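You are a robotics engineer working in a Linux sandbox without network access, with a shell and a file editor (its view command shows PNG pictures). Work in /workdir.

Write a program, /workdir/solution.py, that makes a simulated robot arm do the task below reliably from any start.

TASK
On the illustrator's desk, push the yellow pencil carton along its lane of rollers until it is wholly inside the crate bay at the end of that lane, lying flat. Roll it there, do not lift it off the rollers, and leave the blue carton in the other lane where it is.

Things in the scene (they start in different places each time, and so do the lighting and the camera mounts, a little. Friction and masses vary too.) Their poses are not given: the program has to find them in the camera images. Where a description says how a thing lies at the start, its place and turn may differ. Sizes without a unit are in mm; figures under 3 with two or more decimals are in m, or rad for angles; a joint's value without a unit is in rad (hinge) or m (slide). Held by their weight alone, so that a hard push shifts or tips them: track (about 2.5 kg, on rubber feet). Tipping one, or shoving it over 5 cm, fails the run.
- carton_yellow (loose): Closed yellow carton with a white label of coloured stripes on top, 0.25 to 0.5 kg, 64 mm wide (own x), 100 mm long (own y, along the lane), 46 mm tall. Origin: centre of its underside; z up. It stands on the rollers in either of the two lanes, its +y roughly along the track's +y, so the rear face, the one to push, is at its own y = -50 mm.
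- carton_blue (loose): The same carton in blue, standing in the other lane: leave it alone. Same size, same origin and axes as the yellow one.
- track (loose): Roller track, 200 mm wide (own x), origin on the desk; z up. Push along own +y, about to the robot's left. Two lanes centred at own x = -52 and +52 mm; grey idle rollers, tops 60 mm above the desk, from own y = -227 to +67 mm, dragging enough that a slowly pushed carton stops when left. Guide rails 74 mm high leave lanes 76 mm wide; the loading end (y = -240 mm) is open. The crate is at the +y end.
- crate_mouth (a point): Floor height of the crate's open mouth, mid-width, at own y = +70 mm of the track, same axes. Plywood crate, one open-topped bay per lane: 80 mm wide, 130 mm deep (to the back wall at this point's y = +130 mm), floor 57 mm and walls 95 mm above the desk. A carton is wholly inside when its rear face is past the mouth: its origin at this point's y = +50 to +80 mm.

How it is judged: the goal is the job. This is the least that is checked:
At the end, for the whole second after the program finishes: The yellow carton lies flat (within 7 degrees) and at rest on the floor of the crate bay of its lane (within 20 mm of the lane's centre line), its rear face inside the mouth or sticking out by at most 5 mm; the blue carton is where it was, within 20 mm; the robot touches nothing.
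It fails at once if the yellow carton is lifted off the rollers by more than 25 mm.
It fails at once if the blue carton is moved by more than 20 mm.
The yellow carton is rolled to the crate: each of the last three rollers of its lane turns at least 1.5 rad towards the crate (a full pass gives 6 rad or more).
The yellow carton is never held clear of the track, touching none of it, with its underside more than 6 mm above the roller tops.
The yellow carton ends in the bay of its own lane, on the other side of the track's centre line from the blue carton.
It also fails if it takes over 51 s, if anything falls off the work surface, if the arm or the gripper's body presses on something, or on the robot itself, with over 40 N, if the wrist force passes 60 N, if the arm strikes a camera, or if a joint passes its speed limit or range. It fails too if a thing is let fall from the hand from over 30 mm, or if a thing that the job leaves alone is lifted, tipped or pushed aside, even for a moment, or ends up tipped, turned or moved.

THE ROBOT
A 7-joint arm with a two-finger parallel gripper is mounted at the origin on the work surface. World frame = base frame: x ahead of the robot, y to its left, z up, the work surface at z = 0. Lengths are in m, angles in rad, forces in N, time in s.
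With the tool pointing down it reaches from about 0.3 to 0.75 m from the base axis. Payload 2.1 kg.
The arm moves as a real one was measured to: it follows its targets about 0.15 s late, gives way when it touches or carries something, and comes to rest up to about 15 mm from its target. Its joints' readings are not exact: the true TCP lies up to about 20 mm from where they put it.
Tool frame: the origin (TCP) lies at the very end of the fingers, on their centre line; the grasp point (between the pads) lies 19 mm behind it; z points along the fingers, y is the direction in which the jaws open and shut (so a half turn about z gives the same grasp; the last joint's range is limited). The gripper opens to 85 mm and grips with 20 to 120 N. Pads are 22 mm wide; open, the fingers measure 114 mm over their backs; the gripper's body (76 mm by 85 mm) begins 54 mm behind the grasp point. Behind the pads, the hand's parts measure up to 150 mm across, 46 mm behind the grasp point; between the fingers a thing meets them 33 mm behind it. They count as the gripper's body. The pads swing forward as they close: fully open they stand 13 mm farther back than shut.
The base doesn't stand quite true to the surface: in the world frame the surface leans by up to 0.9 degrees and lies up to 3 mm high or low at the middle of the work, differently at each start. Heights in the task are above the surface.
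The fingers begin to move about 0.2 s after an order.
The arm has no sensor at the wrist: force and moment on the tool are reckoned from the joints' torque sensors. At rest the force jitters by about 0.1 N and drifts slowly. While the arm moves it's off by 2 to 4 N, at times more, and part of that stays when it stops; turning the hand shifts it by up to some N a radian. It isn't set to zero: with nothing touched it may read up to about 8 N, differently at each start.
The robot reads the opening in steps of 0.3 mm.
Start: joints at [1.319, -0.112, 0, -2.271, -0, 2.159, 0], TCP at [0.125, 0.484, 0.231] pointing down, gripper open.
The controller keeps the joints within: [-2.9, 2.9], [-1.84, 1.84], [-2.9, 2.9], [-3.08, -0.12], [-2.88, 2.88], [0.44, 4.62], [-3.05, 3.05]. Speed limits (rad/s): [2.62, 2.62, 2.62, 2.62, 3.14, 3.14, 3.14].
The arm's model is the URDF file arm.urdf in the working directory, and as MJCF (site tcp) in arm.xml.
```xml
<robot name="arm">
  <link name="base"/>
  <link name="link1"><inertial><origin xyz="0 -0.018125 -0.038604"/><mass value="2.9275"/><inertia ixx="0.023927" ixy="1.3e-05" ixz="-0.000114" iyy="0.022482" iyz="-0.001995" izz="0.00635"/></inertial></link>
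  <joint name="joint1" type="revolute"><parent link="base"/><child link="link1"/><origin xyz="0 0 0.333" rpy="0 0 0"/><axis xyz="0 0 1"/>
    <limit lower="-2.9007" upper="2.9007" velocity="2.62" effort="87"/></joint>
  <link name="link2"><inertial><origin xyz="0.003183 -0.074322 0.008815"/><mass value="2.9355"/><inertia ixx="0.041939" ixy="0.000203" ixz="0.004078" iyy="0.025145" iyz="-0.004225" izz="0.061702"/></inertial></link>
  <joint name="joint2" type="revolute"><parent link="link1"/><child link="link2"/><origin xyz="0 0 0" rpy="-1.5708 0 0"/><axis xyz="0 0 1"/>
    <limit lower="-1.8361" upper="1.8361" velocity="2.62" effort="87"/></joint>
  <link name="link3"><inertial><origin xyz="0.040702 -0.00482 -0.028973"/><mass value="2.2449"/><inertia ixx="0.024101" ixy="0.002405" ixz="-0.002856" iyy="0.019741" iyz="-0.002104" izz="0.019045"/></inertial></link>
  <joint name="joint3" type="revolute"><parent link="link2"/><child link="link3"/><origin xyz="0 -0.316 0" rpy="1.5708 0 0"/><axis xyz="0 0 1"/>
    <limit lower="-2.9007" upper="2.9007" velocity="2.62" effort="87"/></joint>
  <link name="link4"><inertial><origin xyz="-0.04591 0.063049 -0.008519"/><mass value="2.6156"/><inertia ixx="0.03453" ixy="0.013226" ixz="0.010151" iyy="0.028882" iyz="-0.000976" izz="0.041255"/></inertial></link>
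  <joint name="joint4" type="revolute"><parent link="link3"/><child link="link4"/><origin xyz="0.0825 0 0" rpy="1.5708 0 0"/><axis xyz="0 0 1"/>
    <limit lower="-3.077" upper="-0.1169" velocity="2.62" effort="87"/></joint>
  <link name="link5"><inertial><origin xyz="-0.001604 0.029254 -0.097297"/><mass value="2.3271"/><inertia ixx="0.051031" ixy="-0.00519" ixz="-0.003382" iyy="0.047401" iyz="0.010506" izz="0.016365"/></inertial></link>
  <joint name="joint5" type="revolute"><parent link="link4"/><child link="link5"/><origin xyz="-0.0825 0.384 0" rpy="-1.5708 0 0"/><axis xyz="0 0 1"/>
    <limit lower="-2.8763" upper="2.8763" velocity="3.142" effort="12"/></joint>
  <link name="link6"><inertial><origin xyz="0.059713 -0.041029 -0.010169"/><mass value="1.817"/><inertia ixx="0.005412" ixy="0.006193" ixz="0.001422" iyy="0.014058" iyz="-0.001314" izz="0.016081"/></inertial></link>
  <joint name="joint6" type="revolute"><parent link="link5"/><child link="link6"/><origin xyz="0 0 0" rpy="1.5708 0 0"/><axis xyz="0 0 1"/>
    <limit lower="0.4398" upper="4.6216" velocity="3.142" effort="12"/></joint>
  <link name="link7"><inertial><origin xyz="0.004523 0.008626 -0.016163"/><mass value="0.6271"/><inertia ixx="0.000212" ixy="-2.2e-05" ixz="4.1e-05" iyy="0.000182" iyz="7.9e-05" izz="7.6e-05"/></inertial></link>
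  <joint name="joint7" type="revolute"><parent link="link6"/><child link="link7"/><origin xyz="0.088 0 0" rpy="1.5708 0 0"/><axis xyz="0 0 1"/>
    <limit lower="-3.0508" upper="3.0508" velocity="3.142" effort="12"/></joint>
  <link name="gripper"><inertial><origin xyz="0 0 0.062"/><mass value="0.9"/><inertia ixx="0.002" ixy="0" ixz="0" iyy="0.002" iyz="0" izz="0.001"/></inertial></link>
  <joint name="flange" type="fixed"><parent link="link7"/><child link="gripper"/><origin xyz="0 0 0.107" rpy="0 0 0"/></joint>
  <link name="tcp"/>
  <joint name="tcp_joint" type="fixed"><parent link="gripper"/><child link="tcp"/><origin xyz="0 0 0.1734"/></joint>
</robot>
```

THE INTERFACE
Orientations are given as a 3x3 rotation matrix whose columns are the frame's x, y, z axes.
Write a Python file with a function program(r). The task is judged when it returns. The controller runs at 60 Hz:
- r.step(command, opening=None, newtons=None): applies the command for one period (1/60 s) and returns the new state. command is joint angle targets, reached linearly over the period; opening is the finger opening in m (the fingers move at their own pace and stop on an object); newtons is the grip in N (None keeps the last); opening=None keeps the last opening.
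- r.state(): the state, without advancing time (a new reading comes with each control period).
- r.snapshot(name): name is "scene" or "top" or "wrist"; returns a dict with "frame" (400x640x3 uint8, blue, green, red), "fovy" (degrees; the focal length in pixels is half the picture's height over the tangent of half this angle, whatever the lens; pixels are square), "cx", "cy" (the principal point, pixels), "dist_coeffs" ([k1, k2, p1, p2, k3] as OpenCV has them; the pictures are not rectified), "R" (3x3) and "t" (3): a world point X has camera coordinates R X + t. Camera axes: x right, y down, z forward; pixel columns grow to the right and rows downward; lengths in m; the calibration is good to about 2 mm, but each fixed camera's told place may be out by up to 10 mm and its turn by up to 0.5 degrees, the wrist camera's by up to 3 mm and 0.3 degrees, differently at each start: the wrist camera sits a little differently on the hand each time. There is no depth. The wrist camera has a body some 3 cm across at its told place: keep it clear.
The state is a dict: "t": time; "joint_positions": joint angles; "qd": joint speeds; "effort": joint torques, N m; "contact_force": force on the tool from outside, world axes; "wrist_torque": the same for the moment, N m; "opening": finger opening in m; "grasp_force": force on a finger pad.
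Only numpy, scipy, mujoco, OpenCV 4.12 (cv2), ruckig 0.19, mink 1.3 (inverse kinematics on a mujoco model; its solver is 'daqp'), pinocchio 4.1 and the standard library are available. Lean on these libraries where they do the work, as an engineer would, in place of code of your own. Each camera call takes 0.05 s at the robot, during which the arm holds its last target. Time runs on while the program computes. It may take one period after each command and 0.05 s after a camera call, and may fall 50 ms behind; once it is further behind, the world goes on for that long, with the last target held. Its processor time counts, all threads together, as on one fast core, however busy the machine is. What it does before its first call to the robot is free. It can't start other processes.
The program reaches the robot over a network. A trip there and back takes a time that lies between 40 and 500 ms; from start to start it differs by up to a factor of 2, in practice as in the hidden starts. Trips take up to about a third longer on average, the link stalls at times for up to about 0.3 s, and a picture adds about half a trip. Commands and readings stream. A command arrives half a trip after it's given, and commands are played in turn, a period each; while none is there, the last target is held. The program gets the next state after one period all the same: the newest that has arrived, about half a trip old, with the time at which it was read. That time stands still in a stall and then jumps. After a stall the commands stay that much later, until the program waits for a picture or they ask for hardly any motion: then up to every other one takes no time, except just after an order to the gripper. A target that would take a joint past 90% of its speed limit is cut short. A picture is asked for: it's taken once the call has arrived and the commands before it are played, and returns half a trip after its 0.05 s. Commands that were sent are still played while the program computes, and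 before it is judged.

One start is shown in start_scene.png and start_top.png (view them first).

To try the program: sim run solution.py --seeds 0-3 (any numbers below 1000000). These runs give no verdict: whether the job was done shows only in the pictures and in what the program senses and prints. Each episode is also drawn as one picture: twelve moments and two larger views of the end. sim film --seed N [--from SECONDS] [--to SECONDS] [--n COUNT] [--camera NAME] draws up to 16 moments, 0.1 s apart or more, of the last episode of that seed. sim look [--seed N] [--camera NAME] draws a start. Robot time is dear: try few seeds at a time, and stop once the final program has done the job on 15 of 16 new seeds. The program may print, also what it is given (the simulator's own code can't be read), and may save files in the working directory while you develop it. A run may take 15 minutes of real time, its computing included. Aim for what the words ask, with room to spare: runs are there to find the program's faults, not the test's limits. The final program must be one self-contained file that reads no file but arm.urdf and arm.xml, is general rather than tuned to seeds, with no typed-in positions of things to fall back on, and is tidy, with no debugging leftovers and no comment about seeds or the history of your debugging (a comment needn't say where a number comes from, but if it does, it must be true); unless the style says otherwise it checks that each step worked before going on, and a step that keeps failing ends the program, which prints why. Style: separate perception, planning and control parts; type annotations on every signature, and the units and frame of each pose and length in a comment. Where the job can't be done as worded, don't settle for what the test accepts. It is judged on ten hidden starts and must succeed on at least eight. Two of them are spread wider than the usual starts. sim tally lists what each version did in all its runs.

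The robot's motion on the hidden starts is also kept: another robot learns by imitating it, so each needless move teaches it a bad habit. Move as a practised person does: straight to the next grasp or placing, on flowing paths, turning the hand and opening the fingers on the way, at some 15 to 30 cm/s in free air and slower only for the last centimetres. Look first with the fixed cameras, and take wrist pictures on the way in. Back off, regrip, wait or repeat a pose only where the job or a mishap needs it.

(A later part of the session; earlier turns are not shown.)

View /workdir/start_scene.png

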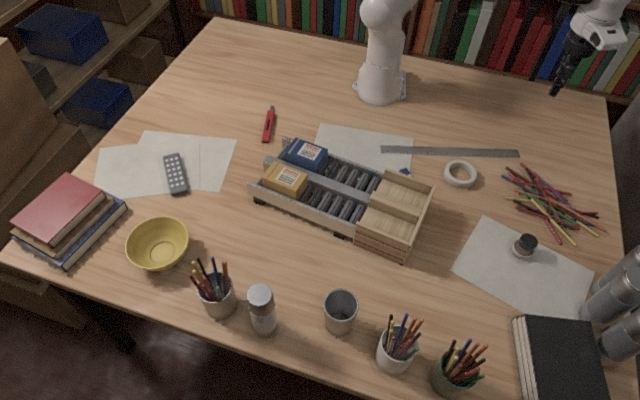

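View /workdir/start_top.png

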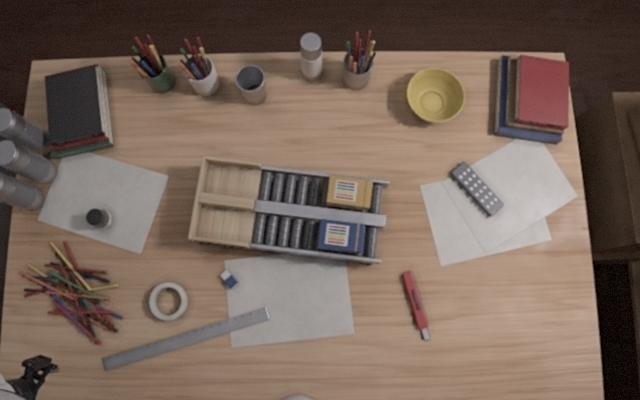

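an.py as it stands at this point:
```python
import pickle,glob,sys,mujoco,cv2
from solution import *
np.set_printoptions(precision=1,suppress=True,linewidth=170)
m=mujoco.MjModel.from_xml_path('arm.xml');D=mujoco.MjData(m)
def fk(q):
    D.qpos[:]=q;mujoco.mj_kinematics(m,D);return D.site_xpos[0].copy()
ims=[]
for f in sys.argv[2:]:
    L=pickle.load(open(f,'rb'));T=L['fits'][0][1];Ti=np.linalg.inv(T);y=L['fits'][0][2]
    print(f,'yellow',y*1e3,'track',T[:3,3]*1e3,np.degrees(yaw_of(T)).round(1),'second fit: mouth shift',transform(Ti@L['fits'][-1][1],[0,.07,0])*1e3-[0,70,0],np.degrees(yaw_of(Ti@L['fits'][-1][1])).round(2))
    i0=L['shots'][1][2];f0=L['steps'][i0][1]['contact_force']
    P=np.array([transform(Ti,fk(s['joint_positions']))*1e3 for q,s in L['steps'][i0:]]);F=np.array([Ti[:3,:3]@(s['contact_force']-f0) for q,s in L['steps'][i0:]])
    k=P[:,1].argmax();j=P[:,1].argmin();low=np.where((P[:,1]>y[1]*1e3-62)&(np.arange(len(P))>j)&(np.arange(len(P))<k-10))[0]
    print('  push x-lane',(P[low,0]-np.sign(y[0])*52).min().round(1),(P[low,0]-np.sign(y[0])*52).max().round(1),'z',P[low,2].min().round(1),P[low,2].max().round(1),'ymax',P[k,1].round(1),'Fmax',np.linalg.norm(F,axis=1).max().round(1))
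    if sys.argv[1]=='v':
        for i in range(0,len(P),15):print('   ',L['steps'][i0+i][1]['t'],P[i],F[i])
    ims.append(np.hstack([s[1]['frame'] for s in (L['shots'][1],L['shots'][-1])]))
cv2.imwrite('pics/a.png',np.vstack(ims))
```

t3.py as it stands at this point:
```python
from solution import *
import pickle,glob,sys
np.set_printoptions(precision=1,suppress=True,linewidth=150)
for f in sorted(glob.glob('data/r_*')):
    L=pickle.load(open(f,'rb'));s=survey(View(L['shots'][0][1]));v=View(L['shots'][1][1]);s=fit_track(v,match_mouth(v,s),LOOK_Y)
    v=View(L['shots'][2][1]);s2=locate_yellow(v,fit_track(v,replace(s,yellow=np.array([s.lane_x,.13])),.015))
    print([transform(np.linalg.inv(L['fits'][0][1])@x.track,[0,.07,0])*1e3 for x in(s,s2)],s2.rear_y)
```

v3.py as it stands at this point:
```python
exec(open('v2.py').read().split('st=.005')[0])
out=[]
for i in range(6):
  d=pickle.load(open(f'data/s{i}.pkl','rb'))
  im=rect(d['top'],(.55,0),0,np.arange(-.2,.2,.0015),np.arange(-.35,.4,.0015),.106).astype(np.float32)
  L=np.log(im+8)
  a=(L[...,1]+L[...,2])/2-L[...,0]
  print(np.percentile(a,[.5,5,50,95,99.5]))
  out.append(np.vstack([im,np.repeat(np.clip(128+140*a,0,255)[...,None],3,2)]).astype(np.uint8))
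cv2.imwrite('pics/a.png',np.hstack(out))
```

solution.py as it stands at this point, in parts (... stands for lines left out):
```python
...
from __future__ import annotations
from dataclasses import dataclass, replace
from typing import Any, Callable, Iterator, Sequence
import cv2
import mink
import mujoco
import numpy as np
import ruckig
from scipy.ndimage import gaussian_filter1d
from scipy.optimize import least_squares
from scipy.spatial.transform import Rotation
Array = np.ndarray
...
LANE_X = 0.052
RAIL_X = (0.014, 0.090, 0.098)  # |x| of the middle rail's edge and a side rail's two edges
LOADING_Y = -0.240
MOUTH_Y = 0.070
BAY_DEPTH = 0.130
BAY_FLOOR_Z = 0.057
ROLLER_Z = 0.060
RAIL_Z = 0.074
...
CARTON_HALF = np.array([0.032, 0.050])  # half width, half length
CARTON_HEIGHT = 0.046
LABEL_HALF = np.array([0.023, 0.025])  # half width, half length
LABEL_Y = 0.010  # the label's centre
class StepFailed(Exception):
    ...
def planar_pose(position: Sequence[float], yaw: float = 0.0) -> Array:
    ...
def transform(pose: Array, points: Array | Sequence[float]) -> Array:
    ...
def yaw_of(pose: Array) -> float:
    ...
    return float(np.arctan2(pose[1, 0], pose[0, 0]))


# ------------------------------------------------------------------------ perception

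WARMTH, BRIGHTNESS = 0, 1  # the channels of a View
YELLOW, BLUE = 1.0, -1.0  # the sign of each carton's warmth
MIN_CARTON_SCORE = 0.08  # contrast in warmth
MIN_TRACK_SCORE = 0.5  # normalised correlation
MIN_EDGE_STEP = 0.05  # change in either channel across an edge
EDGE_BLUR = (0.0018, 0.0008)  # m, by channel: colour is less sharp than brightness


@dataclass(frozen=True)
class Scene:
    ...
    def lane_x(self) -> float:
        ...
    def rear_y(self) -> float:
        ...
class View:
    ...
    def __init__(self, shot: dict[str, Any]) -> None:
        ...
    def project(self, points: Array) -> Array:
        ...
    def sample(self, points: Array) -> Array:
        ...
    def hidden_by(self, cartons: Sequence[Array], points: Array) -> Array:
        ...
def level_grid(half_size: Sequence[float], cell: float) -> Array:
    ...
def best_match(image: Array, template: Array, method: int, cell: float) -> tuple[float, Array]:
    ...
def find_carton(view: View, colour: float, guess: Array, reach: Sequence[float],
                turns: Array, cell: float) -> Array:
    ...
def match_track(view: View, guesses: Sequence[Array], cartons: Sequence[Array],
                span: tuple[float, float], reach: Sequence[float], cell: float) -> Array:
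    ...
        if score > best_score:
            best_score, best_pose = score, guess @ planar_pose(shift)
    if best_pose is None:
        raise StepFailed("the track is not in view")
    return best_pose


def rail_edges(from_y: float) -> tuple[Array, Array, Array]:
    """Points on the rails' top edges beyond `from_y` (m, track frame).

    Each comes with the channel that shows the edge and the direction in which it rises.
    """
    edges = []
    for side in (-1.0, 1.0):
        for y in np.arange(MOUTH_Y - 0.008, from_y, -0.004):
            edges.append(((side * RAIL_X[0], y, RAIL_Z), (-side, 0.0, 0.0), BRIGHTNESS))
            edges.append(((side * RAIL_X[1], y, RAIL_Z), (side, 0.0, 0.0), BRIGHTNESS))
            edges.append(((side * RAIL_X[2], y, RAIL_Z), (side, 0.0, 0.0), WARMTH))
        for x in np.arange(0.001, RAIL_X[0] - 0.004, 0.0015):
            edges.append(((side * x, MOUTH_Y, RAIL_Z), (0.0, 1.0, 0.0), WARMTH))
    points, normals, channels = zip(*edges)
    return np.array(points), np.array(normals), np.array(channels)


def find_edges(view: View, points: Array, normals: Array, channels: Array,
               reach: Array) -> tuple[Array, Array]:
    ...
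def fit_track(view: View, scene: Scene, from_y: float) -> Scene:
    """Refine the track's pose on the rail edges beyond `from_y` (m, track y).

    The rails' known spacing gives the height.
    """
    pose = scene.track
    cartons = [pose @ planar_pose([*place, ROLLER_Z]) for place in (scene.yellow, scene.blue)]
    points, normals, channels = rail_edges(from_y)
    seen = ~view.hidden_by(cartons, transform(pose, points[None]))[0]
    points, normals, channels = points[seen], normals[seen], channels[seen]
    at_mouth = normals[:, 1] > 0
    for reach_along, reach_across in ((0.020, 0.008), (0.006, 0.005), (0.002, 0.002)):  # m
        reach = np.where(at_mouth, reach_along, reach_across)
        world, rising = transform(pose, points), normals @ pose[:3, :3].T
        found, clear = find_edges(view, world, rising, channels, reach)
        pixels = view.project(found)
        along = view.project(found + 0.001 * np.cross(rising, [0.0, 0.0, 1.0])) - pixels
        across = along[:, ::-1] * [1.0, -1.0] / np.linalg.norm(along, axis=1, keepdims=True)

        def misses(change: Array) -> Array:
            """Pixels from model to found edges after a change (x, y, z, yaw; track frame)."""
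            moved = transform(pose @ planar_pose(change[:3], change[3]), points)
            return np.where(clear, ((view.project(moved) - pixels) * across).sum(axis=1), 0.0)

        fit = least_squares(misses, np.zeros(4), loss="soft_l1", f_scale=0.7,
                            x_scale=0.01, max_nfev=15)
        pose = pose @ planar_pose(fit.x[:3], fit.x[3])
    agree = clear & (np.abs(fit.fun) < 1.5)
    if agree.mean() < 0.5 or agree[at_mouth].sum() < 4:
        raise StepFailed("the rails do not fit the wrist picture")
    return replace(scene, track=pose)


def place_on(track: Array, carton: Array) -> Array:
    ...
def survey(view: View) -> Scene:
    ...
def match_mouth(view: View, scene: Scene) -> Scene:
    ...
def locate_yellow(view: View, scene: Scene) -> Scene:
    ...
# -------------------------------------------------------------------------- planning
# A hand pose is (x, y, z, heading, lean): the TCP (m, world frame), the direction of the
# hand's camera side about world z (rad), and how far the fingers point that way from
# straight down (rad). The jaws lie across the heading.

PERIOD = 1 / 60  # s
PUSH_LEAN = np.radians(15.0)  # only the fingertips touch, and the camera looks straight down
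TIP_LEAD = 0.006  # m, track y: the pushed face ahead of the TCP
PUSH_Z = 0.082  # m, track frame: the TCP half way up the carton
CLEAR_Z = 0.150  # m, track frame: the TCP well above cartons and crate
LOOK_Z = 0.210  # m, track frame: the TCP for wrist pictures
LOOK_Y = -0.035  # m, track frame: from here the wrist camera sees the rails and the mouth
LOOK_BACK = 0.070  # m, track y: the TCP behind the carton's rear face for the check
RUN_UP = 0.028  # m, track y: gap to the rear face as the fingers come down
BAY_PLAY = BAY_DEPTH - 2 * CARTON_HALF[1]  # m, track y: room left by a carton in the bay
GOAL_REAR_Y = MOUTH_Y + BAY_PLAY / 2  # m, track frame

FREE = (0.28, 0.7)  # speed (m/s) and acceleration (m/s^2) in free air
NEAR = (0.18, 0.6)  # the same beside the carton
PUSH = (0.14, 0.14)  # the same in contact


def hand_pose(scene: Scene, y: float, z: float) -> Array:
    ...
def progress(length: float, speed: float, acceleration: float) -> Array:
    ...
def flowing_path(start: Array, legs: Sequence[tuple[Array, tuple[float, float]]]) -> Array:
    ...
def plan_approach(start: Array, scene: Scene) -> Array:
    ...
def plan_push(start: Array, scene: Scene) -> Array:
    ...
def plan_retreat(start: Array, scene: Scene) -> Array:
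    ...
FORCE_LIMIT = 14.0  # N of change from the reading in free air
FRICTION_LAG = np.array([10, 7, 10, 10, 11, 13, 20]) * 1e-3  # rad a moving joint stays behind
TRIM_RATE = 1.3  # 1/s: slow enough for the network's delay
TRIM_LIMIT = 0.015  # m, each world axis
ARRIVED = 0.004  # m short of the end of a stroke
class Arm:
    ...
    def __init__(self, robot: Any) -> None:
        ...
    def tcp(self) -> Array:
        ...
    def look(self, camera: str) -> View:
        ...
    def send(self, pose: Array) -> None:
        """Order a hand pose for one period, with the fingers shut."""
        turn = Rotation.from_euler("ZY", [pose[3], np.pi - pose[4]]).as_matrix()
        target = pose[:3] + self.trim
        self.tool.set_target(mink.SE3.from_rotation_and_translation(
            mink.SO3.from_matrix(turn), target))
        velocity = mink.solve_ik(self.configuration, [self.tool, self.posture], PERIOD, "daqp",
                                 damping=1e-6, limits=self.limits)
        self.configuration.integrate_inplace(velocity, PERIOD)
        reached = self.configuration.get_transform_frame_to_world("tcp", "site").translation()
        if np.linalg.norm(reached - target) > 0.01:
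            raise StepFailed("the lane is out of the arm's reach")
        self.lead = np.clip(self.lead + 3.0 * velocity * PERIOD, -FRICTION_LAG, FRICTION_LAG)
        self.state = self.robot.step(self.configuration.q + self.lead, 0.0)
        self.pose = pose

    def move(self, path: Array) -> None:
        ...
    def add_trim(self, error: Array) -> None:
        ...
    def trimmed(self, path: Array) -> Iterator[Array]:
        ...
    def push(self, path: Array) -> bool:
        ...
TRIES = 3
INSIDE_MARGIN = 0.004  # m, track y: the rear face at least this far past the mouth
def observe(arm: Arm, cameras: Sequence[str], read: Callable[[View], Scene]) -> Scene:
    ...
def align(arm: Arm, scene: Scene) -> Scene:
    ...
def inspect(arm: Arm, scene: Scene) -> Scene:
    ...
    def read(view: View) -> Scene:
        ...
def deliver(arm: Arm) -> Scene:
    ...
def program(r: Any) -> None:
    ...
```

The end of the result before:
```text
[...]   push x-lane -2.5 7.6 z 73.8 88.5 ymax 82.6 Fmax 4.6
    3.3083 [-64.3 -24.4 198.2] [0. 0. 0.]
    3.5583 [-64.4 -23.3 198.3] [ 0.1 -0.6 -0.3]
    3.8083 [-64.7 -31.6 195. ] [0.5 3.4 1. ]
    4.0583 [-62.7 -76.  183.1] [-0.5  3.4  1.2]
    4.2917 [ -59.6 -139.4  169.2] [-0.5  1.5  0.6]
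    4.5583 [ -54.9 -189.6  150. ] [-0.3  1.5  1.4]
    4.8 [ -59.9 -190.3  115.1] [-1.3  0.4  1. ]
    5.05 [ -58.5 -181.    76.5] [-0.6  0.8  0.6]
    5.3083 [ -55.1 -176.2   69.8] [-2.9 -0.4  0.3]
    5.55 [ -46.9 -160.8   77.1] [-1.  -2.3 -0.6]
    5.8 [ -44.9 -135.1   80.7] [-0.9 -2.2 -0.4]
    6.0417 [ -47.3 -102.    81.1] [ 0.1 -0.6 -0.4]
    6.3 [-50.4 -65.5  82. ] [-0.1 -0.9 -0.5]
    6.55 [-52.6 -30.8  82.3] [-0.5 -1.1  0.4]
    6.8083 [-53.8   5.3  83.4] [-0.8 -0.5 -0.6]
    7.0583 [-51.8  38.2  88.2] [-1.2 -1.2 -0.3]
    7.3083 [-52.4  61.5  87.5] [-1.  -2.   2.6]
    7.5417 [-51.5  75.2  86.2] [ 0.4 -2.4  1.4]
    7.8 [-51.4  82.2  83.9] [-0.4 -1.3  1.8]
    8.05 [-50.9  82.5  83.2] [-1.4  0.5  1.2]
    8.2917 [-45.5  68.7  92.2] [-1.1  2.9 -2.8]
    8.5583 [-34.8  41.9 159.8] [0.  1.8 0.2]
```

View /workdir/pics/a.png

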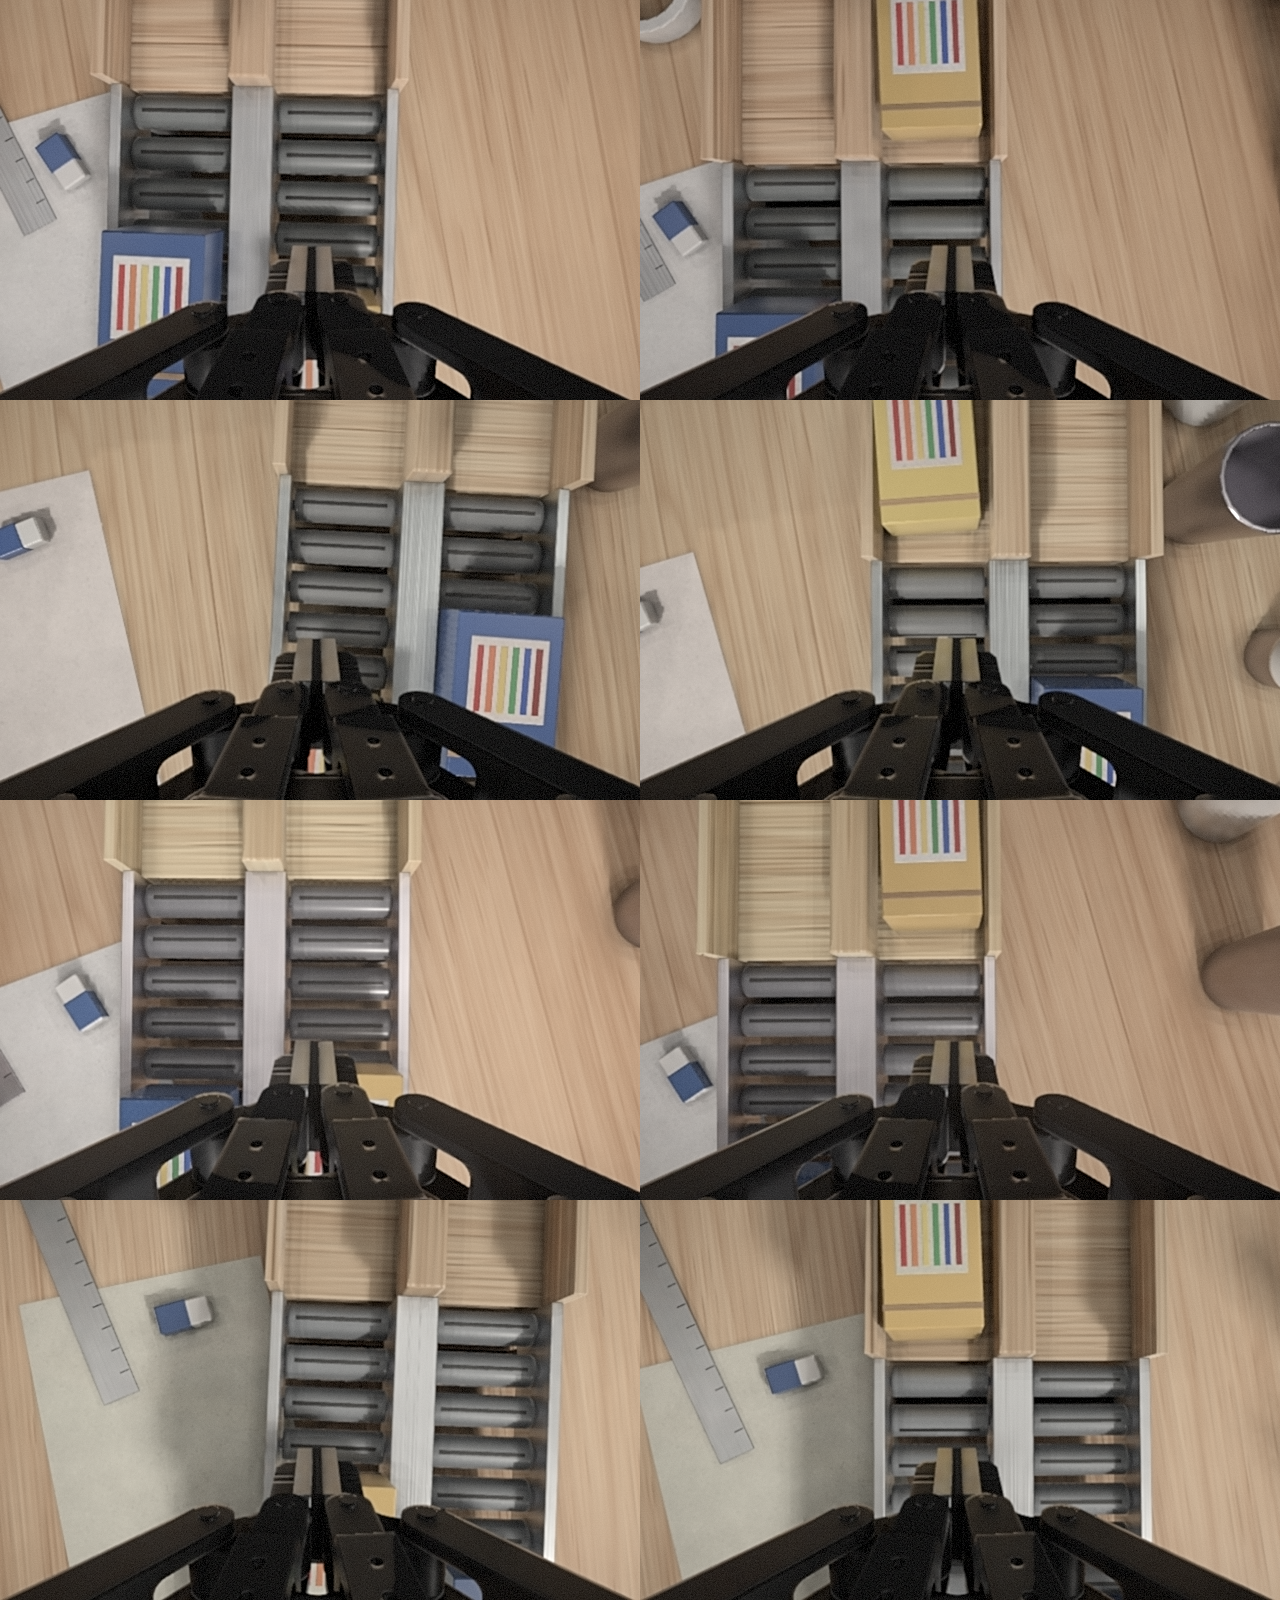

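```bash
cd /workdir; python3 - <<'E'
s=open('solution.py').read()
def rep(a,b):
    global s
    assert s.count(a)==1,a
    s=s.replace(a,b)
import re
s=re.sub(r"FRICTION_LAG = .*\n","",s);s=re.sub(r"        self.lead = .*\n","",s);rep(" + self.lead","")
rep("TIP_LEAD = 0.006","TIP_LEAD = 0.004")
rep("RUN_UP = 0.028","RUN_UP = 0.030")
rep("PUSH_Z = 0.082","PUSH_Z = 0.083")
rep("LOOK_BACK = 0.070","LOOK_BACK = 0.065")
rep("GOAL_REAR_Y = MOUTH_Y + BAY_PLAY / 2  # m, track frame","GOAL_REAR_Y = MOUTH_Y + 0.6 * BAY_PLAY  # m, track frame: the arm stops a little short")
rep('''(0.0, 1.0, 0.0), WARMTH))
''','''(0.0, 1.0, 0.0), WARMTH))
        for x in LANE_X + np.arange(-0.021, 0.022, 0.003):
            edges.append(((side * x, MOUTH_Y, BAY_FLOOR_Z), (0.0, 1.0, 0.0), BRIGHTNESS))
''')
rep("""Points on the rails' top edges beyond `from_y` (m, track frame).""","""Points (m, track frame) on the rails' top edges beyond `from_y` (m) and on the mouth.""")
s=s.replace("rail_edges","track_edges")
rep("on the rail edges beyond `from_y` (m, track y).","on the mouth and the rails beyond `from_y` (m, track y).")
rep("agree[at_mouth].sum() < 4","agree[at_mouth].sum() < 6")
rep("    agree = clear & (np.abs(fit.fun) < 1.5)","    agree = clear & (np.abs(fit.fun) < 2.0)  # pixels")
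open('solution.py','w').write(s)
open('soldbg.py','w').write(s.replace("    if agree.mean","    print('    agree',agree.mean().round(2),agree[at_mouth].sum(),at_mouth.sum())\n    if agree.mean"))
E
mv data/r_* old/; sed -i 's#data/r_#old/r_#; s/from solution/from soldbg/' t3.py; python3 t3.py
```

```text
    agree 0.88 44 44
    agree 0.83 36 44
[array([-0.4, 70.1,  0.1]), array([ 0.3, 71.8, -0.3])] 0.08750000000000001
    agree 0.98 44 44
    agree 0.9 32 44
[array([-0.2, 70.4,  0.1]), array([-0.1, 71.4, -0.4])] 0.077
    agree 1.0 44 44
    agree 1.0 44 44
[array([-0.1, 69.9,  0. ]), array([ 0.8, 71.8,  0.4])] 0.09049999999999993
    agree 0.93 44 44
    agree 0.87 32 44
[array([-0.2, 70.3,  0. ]), array([ 0.2, 71.6, -1.4])] 0.09050000000000004
    agree 0.99 43 44
    agree 1.0 44 44
[array([ 0.1, 69.4,  0. ]), array([ 0.9, 70.5,  0.2])] 0.0845
    agree 0.96 44 44
    agree 0.98 42 44
[array([-0. , 70.9, -0. ]), array([-0.2, 71.5, -1.3])] 0.07400000000000001
    agree 0.87 43 44
    agree 0.79 32 44
[array([-0.1, 71. ,  0.2]), array([-0.5, 72.1, -0.2])] 0.07400000000000004
    agree 0.87 44 44
    agree 0.86 40 44
[array([-0.3, 70.4,  0.4]), array([-0.1, 71.6, -0.1])] 0.077
```

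```bash
cd /workdir; mkdir -p looks; for i in $(seq 100 139); do f=$(sim look --seed $i --camera top | sed 's/picture: //'); mv $f looks/$i.png; done
cat > t4.py <<'E'
import solution as S
from solution import *
import pickle,glob
np.set_printoptions(precision=3,suppress=True,linewidth=150);cv2.setNumThreads(1)
rng=np.random.default_rng(0)
bm=S.best_match;L={}
def bm2(*a):
    r=bm(*a);k=a[0].shape;L[k]=max(L.get(k,0),r[0]);return r
S.best_match=bm2
cal=pickle.load(open('data/s1.pkl','rb'))['top'];ims=[]
def jolt(fr): return np.clip(fr*rng.uniform(.55,1.3)*rng.uniform(.92,1.08,3),0,255).astype(np.uint8)
for f in sorted(glob.glob('looks/*')):
    shot=dict(cal,frame=cv2.imread(f));L.clear()
    try:s=survey(View(shot))
    except StepFailed as e:print(f,e);continue
    sc=np.array(list(L.values()));errs=[]
    for k in range(3):
        W=planar_pose([.55,0,0])@planar_pose([rng.uniform(-.1,.1),rng.uniform(-.15,.15),0],rng.uniform(-.45,.45))@planar_pose([-.55,0,0]);Wi=np.linalg.inv(W)
        try:
            s2=survey(View(dict(shot,frame=jolt(shot['frame']),R=cal['R']@Wi[:3,:3],t=cal['R']@Wi[:3,3]+cal['t'])));D=np.linalg.inv(s.track)@Wi@s2.track
            errs.append((round(np.linalg.norm(transform(D,[0,.07,0])-[0,.07,0])*1e3),round(np.degrees(yaw_of(D)),1),round((s2.rear_y-s.rear_y)*1e3)))
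        except StepFailed as e:errs.append(str(e))
    print(f,s.track[:2,3],np.degrees(yaw_of(s.track)).round(),s.yellow,s.blue,sc,[tuple(map(float,e)) if type(e)!=str else e for e in errs])
    ims.append(cv2.remap(shot['frame'],View(shot).project(transform(s.track,level_grid((.12,.25),.0016)+[0,-.02,.074])).astype(np.float32),None,1))
cv2.imwrite('pics/a.png',np.vstack([np.hstack(ims[i:i+10]) for i in range(0,len(ims)-9,10)]))
for f in sorted(glob.glob('old/r_*')):
    Lg=pickle.load(open(f,'rb'));s=survey(View(Lg['shots'][0][1]));sh=Lg['shots'][1][1];v=View(sh);s=fit_track(v,match_mouth(v,s),LOOK_Y);E=[];bad=0
    for k in range(25):
        g=replace(s,track=s.track@planar_pose([0,.07,0])@planar_pose(rng.uniform(-1,1,3)*[.038,.035,.025],rng.uniform(-.09,.09))@planar_pose([0,-.07,0]));v=View(dict(sh,frame=jolt(sh['frame'])))
        try:D=np.linalg.inv(s.track)@fit_track(v,match_mouth(v,g),LOOK_Y).track;E.append([*(transform(D,[0,.07,0])*1e3-[0,70,0]),np.degrees(yaw_of(D))])
        except StepFailed as e:bad+=1
    print(f,bad,np.abs(E).max(0))
E
OMP_NUM_THREADS=1 OPENBLAS_NUM_THREADS=1 python3 t4.py
```

View /workdir/pics/a.png

```text
looks/100.png [0.59  0.019] -13.0 [-0.05  -0.107] [ 0.05  -0.147] [0.134 0.189 0.793] [(1.0, -0.3, 0.0), (2.0, 0.1, 1.0), (3.0, -0.2, 1.0)]
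looks/101.png [ 0.48  -0.085] -8.0 [ 0.056 -0.148] [-0.056 -0.076] [0.195 0.16  0.746] [(5.0, -1.6, 0.0), (4.0, -1.2, -2.0), (3.0, -0.6, -2.0)]
looks/102.png [0.45  0.006] -7.0 [ 0.049 -0.145] [-0.055 -0.121] [0.176 0.167 0.712] [(5.0, -1.9, 1.0), (3.0, -1.6, 1.0), (8.0, -2.6, 2.0)]
looks/103.png [0.462 0.097] 6.0 [-0.055 -0.155] [ 0.049 -0.123] [0.186 0.207 0.805] [(1.0, -0.4, -2.0), (2.0, 0.1, 2.0), (3.0, 0.6, 1.0)]
looks/104.png [0.553 0.019] -14.0 [-0.057 -0.097] [ 0.051 -0.085] [0.177 0.204 0.753] [(2.0, -0.9, 0.0), (3.0, 0.7, 1.0), (4.0, 1.0, 5.0)]
looks/105.png [ 0.512 -0.008] -8.0 [ 0.052 -0.137] [-0.052 -0.153] [0.175 0.171 0.734] [(1.0, 0.8, -3.0), (4.0, 1.7, -1.0), (3.0, 0.6, -1.0)]
looks/106.png [0.615 0.018] -7.0 [-0.053 -0.153] [ 0.047 -0.161] [0.162 0.185 0.803] [(2.0, -1.1, 0.0), (2.0, -1.0, -1.0), (0.0, 0.0, 0.0)]
looks/107.png [ 0.54  -0.006] 3.0 [ 0.044 -0.089] [-0.056 -0.159] [0.205 0.202 0.758] [(3.0, -2.0, 0.0), (4.0, -1.9, 0.0), (2.0, 0.9, -4.0)]
looks/108.png [0.644 0.006] -8.0 [ 0.048 -0.112] [-0.06 -0.16] [0.194 0.181 0.801] [(10.0, -4.5, 6.0), (1.0, -0.1, 2.0), (3.0, 0.4, 3.0)]
looks/109.png [0.643 0.004] 0.0 [-0.059 -0.149] [ 0.047 -0.069] [0.142 0.194 0.791] [(1.0, -0.8, 0.0), (0.0, -0.2, 2.0), (1.0, -1.3, -1.0)]
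looks/110.png [0.653 0.033] -5.0 [-0.06  -0.075] [ 0.048 -0.125] [0.194 0.197 0.758] [(3.0, 1.0, 1.0), (3.0, 0.8, 0.0), (0.0, 0.2, 0.0)]
looks/111.png [ 0.516 -0.015] 7.0 [-0.056 -0.154] [ 0.044 -0.148] [0.183 0.225 0.749] [(5.0, -3.4, -2.0), (2.0, -0.7, 1.0), (4.0, -2.3, -1.0)]
looks/112.png [0.579 0.036] -17.0 [-0.058 -0.125] [ 0.046 -0.099] [0.213 0.202 0.747] [(0.0, -0.8, -1.0), (3.0, 0.2, 2.0), (2.0, -0.2, 9.0)]
looks/113.png [ 0.516 -0.03 ] -5.0 [ 0.047 -0.097] [-0.053 -0.067] [0.174 0.196 0.763] [(3.0, -0.8, 0.0), (3.0, -0.3, -2.0), (1.0, -0.1, 1.0)]
looks/114.png [ 0.569 -0.056] -1.0 [-0.056 -0.109] [ 0.056 -0.163] [0.182 0.184 0.842] [(2.0, -0.0, 0.0), (1.0, -0.4, -1.0), (4.0, 1.0, 0.0)]
looks/115.png [0.514 0.064] 4.0 [ 0.045 -0.128] [-0.063 -0.156] [0.187 0.189 0.77 ] [(4.0, -2.7, 1.0), (5.0, -2.6, 2.0), (3.0, -1.0, -2.0)]
looks/116.png [0.626 0.061] 11.0 [ 0.046 -0.122] [-0.058 -0.108] [0.149 0.114 0.828] [(1.0, -0.7, 1.0), (3.0, -1.5, 0.0), (1.0, -0.1, -1.0)]
looks/117.png [ 0.502 -0.007] -5.0 [ 0.044 -0.108] [-0.056 -0.134] [0.199 0.182 0.728] [(3.0, -1.5, 0.0), (4.0, 1.4, -4.0), (7.0, -3.8, 0.0)]
looks/118.png [ 0.461 -0.002] -14.0 [ 0.047 -0.072] [-0.053 -0.164] [0.177 0.197 0.743] [(3.0, -0.3, 2.0), (1.0, 0.2, -1.0), (2.0, -0.1, -1.0)]
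looks/119.png [ 0.575 -0.062] -20.0 [-0.052 -0.169] [ 0.052 -0.073] [0.174 0.185 0.762] [(2.0, -0.1, 1.0), (6.0, -1.1, 0.0), (3.0, -0.4, -1.0)]
looks/120.png [0.637 0.061] 5.0 [-0.052 -0.112] [ 0.052 -0.106] [0.155 0.199 0.776] [(5.0, -0.8, -1.0), (2.0, -0.4, 0.0), (2.0, 0.9, 0.0)]
looks/121.png [ 0.592 -0.087] 1.0 [ 0.043 -0.166] [-0.055 -0.088] [0.177 0.167 0.771] [(4.0, -2.8, 6.0), (3.0, -1.9, 1.0), (4.0, -1.7, 3.0)]
looks/122.png [0.493 0.038] -12.0 [-0.053 -0.122] [ 0.047 -0.078] [0.14  0.189 0.731] [(2.0, 0.1, -1.0), (3.0, 0.9, -1.0), (3.0, -0.4, -1.0)]
looks/123.png [ 0.441 -0.158] -8.0 [ 0.049 -0.081] [-0.055 -0.083] [0.183 0.191 0.759] [(3.0, 0.4, 1.0), (2.0, -0.4, 2.0), (3.0, -1.2, 0.0)]
looks/124.png [ 0.483 -0.03 ] -6.0 [-0.052 -0.073] [ 0.052 -0.133] [0.195 0.209 0.772] [(4.0, -1.6, -5.0), (2.0, -0.4, -3.0), (2.0, 0.0, -4.0)]
looks/125.png [ 0.534 -0.095] -10.0 [ 0.046 -0.154] [-0.058 -0.088] [0.163 0.17  0.803] [(3.0, -1.4, 1.0), (4.0, -1.6, 1.0), (2.0, 0.5, -1.0)]
looks/126.png [0.586 0.108] 10.0 [-0.061 -0.155] [ 0.043 -0.153] [0.157 0.208 0.738] [(0.0, -0.0, 0.0), (1.0, 0.1, 0.0), (2.0, 0.5, 2.0)]
looks/127.png [0.468 0.009] 7.0 [-0.052 -0.115] [ 0.052 -0.163] [0.177 0.196 0.82 ] [(3.0, 0.6, 2.0), (0.0, 0.5, 3.0), (3.0, 0.8, 4.0)]
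looks/128.png [0.608 0.077] -8.0 [-0.057 -0.107] [ 0.051 -0.123] [0.19  0.216 0.747] [(6.0, 3.0, 5.0), (1.0, -0.1, 0.0), (6.0, 3.8, 3.0)]
looks/129.png [ 0.45  -0.044] 3.0 [ 0.052 -0.14 ] [-0.052 -0.09 ] [0.188 0.176 0.72 ] [(3.0, -1.2, 2.0), (5.0, -1.1, -2.0), (2.0, -0.7, 2.0)]
looks/130.png [ 0.447 -0.086] -7.0 [-0.055 -0.114] [ 0.049 -0.158] [0.16  0.222 0.712] [(6.0, -2.5, -6.0), (2.0, -1.2, -3.0), (1.0, -0.4, 0.0)]
looks/131.png [ 0.506 -0.049] -19.0 [-0.055 -0.066] [ 0.049 -0.08 ] [0.171 0.217 0.803] [(2.0, -0.6, -1.0), (2.0, 0.2, -1.0), (1.0, 0.2, 0.0)]
looks/132.png [ 0.558 -0.048] 8.0 [-0.051 -0.109] [ 0.051 -0.145] [0.19  0.186 0.8  ] [(1.0, -0.1, 3.0), (1.0, 1.1, 3.0), (5.0, -2.1, -3.0)]
looks/133.png [0.527 0.117] -8.0 [ 0.049 -0.106] [-0.049 -0.142] [0.194 0.182 0.752] [(1.0, -0.4, 0.0), (2.0, -0.8, 1.0), (2.0, -1.0, 3.0)]
looks/134.png [ 0.459 -0.071] 7.0 [-0.055 -0.087] [ 0.049 -0.131] [0.169 0.207 0.824] [(2.0, 0.2, 0.0), (1.0, 0.4, -1.0), (2.0, 0.5, 0.0)]
looks/135.png [ 0.567 -0.016] 10.0 [-0.054 -0.155] [ 0.048 -0.117] [0.158 0.183 0.846] [(1.0, -1.1, -1.0), (5.0, 1.5, -1.0), (2.0, -0.6, 1.0)]
looks/136.png [ 0.462 -0.076] -10.0 [ 0.046 -0.092] [-0.052 -0.126] [0.16  0.186 0.748] [(3.0, 1.4, 2.0), (4.0, 1.3, 2.0), (2.0, 0.9, 2.0)]
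looks/137.png [ 0.469 -0.059] -1.0 [-0.053 -0.12 ] [ 0.047 -0.116] [0.197 0.208 0.753] [(6.0, 3.0, 1.0), (6.0, 2.8, 0.0), (1.0, -0.1, -1.0)]
looks/138.png [0.575 0.09 ] 7.0 [ 0.045 -0.106] [-0.051 -0.112] [0.153 0.175 0.728] [(1.0, -0.5, 2.0), (1.0, -0.6, 2.0), (2.0, -0.8, 1.0)]
looks/139.png [0.557 0.137] -14.0 [ 0.056 -0.093] [-0.05  -0.161] [0.168 0.168 0.763] [(4.0, -0.6, 3.0), (1.0, -0.1, -1.0), (3.0, -0.6, 1.0)]
old/r_1.0831.pkl 0 [0.016 0.04  0.073 0.02 ]
old/r_1.0886.pkl 0 [0.037 0.062 0.066 0.039]
old/r_1.0963.pkl 0 [0.037 0.037 0.092 0.02 ]
old/r_1.1105.pkl 0 [0.144 0.276 0.688 0.044]
old/r_1.1111.pkl 0 [0.048 0.033 0.118 0.031]
old/r_1.1115.pkl 0 [0.039 0.071 0.04  0.037]
old/r_1.1116.pkl 0 [0.016 0.035 0.034 0.013]
old/r_1.1167.pkl 0 [0.034 0.028 0.07  0.038]
```

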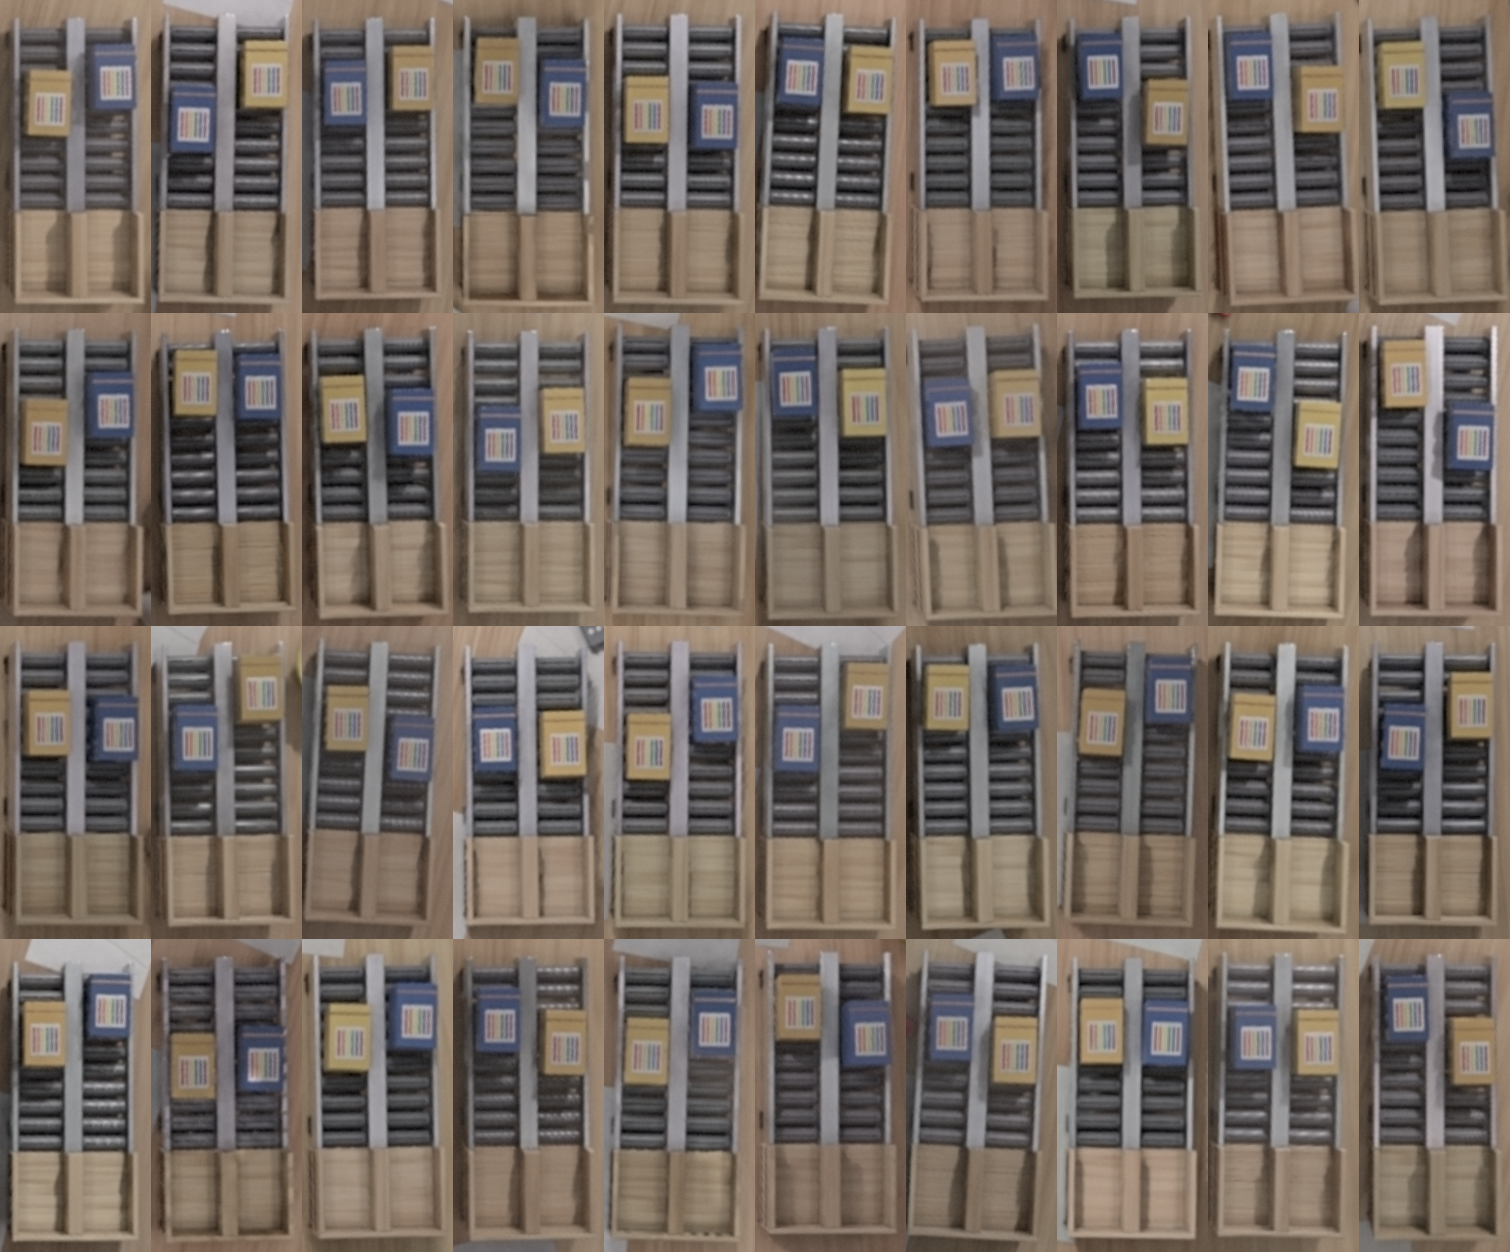

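```bash
cd /workdir; sed -i 's/^MIN_CARTON_SCORE = 0.08/MIN_CARTON_SCORE = 0.06/' solution.py
cat solution.py tail.py > dev.py; sim run dev.py --seeds 116; 
cat solution.py tail.py > dev2.py; cat >> dev2.py <<'E'
_pp=plan_push;N=[0]
def plan_push(a,s):
    global GOAL_REAR_Y
    GOAL_REAR_Y=[.05,.088,.088][N[0]];N[0]+=1
    return _pp(a,s)
E
sim run dev2.py --seeds 119; python3 an.py v data/r_*
```

View /workdir/pics/a.png

```text
seed 116: ran (11.73 s, 0.26 s of it while the program computed)
  peaks (forces smoothed over 0.04 s; joint_speed as a share of its limit): {'wrist_N': 1.59, 'joint_speed': 0.26}
  printed:
    Done: the carton's rear face is 17 mm inside the mouth, -7 mm from the lane's centre line
    data/r_1.0938.pkl
seed 116 drawn, picture: /workdir/pics/film_17_116.png
1 run
seed 119: ran (15.23 s, 0.17 s of it while the program computed)
  peaks (forces smoothed over 0.04 s; joint_speed as a share of its limit): {'wrist_N': 3.01, 'joint_speed': 0.33}
  printed:
    the carton is 5 mm short of its place
    Done: the carton's rear face is 8 mm inside the mouth, -6 mm from the lane's centre line
    data/r_1.0961.pkl
seed 119 drawn, picture: /workdir/pics/film_18_119.png
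1 run
data/r_1.0938.pkl yellow [  43.9 -118.9] track [641.2  22.1   7.3] 4.6 second fit: mouth shift [-0.5  1.3 -0.6] 0.2
  push x-lane -5.2 9.5 z 78.7 84.6 ymax 81.0 Fmax 5.1
    3.9583 [ 39.2 -14.6 198. ] [0. 0. 0.]
    4.2 [ 39.2 -14.4 198.4] [ 0.1  0.5 -0.5]
    4.4667 [ 39.1 -17.2 198.4] [0.7 3.  0.4]
    4.7083 [ 39.1 -52.9 191.8] [1.4 3.4 1.2]
    4.9583 [  41.  -122.1  173.5] [-0.2  0.9  0.6]
    5.2083 [  46.2 -180.7  156.2] [-0.2  0.6  0.6]
    5.4667 [  51.6 -203.5  134.3] [0.4 0.  2. ]
    5.4833 [  51.5 -203.4  132.1] [ 1.2 -0.6  2.3]
    5.9667 [  50.9 -200.5   91.1] [-0.3  0.5  0.7]
    6.2083 [  51.8 -195.9   84.4] [ 1.2 -0.6  0. ]
    6.45 [  56.6 -183.7   82.4] [-0.3 -0.9  0.4]
    6.7083 [  60.7 -163.4   78.7] [-0.3 -2.7  0.6]
    6.9667 [  61.5 -130.8   78.9] [-0.  -2.1  1.8]
    7.2083 [ 60.4 -95.5  79. ] [ 0.4 -1.1 -0.6]
    7.4667 [ 56.6 -59.4  80.1] [ 0.6 -2.2  0.2]
    7.7 [ 53.2 -26.1  81.7] [ 0.9 -1.5  1.1]
    7.9583 [49.8 11.  83.5] [ 0.5 -1.1 -1.3]
    8.1833 [47.9 39.4 84.2] [ 0.6 -1.1 -0.5]
    8.45 [46.8 63.2 84.5] [ 0.8 -1.   0.1]
    8.7 [47.1 75.9 84.6] [ 1.6 -0.8 -0.3]
    8.9667 [47.3 81.  84.7] [ 0.4 -2.7 -0.3]
    9.2 [47.3 81.  84.7] [ 0.4 -2.9 -0.5]
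    9.4333 [48.2 80.1 87. ] [-0.5  0.4 -2.1]
    9.7083 [ 57.1  59.2 129.5] [ 1.5  3.6 -2.8]
    9.9333 [ 55.   32.1 187.7] [-0.9  1.7 -1.1]
data/r_1.0961.pkl yellow [ -52.9 -169.2] track [591.  -78.9   8.7] -14.4 second fit: mouth shift [-0.2  1.1 -1.1] -0.0
  push x-lane -7.9 10.7 z 79.3 212.7 ymax 79.8 Fmax 6.2
    3.625 [-71.3  -3.6 197.8] [0. 0. 0.]
    3.8833 [-71.2  -2.2 198.1] [0.3 0.3 0. ]
    4.125 [-69.4 -11.8 198.3] [0.6 2.8 0.2]
    4.3833 [-64.9 -64.7 189.5] [1.  3.8 0.3]
    4.625 [ -58.9 -131.9  175.4] [2.3 2.4 0.9]
    4.8583 [ -52.2 -194.5  161.9] [1.2 1.7 0.2]
    5.1333 [ -48.1 -245.   148.6] [ 1.5  2.2 -0.4]
    5.3833 [ -50.  -250.   134.2] [3.3 1.4 2.4]
    5.6333 [ -54.3 -252.2   96.4] [1.8 1.5 2.2]
    5.875 [ -53.1 -249.9   78.9] [1.2 1.7 1. ]
    6.1333 [ -48.9 -237.9   79.5] [ 1.  -0.6  0.3]
    6.3833 [ -46.8 -214.6   79.5] [ 2.6 -0.9  0.4]
    6.625 [ -47.3 -184.2   80.4] [ 3.1 -1.6 -0.4]
    6.8833 [ -49.  -146.5   81.8] [ 2.9 -1.2 -0.9]
    7.1333 [ -51.  -111.5   82.9] [ 1.9 -1.6  0.8]
    7.3833 [-52.3 -76.   83.3] [ 2.9 -1.7 -0.9]
    7.6167 [-52.9 -43.3  83.5] [ 1.6 -2.  -1.3]
    7.8833 [-52.9  -6.9  83.8] [ 2.7 -0.7 -0.3]
    8.125 [-53.7  18.4  84.1] [ 1.3 -0.9 -1. ]
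    8.3833 [-54.1  34.9  84.6] [ 1.4 -0.5 -0.5]
    8.6333 [-54.3  42.7  85. ] [ 0.2 -2.2  0.2]
    8.8833 [-54.2  43.4  85.1] [ 0.8 -1.3 -0.1]
    9.1333 [-52.1  41.3  88.7] [ 1.7  1.9 -2.9]
    9.3833 [-41.8  20.6 131.6] [ 1.4  2.2 -2.8]
    9.625 [-44.1  -8.6 192.6] [ 0.7  2.6 -1.1]
    10.075 [-49.1 -17.8 212.5] [ 1.9 -0.  -1.4]
    10.3333 [-49.6 -17.5 210.8] [ 2.5 -0.4  0.7]
    10.5833 [-58.8  -7.1 183.4] [1.8 1.2 2.4]
    10.8333 [-59.3   6.7 142.6] [2.8 1.  1.9]
    11.0833 [-57.2   6.6 107.9] [1.7 1.3 1.5]
    11.3333 [-55.6   9.9  81.2] [ 0.6  0.4 -0.3]
    11.575 [-53.7  22.2  81.7] [ 1.  -2.6  0.4]
    11.8333 [-53.8  42.8  83.6] [ 2.2 -1.2 -0. ]
    12.075 [-54.7  62.8  84.3] [ 2.2 -0.1  0.1]
    12.325 [-53.6  75.5  84.4] [ 1.5 -0.5  1.7]
    12.5833 [-52.5  79.7  84.2] [ 0.6 -2.3  1.7]
    12.8167 [-52.5  79.7  83.2] [ 1.  -0.5  1.9]
    13.0833 [-45.6  78.1  89.8] [-0.3  2.5 -1.5]
    13.3333 [-35.   55.3 136.9] [ 1.5  2.2 -1.7]
    13.5833 [-39.1  27.4 196.3] [1.3 0.2 0. ]
```

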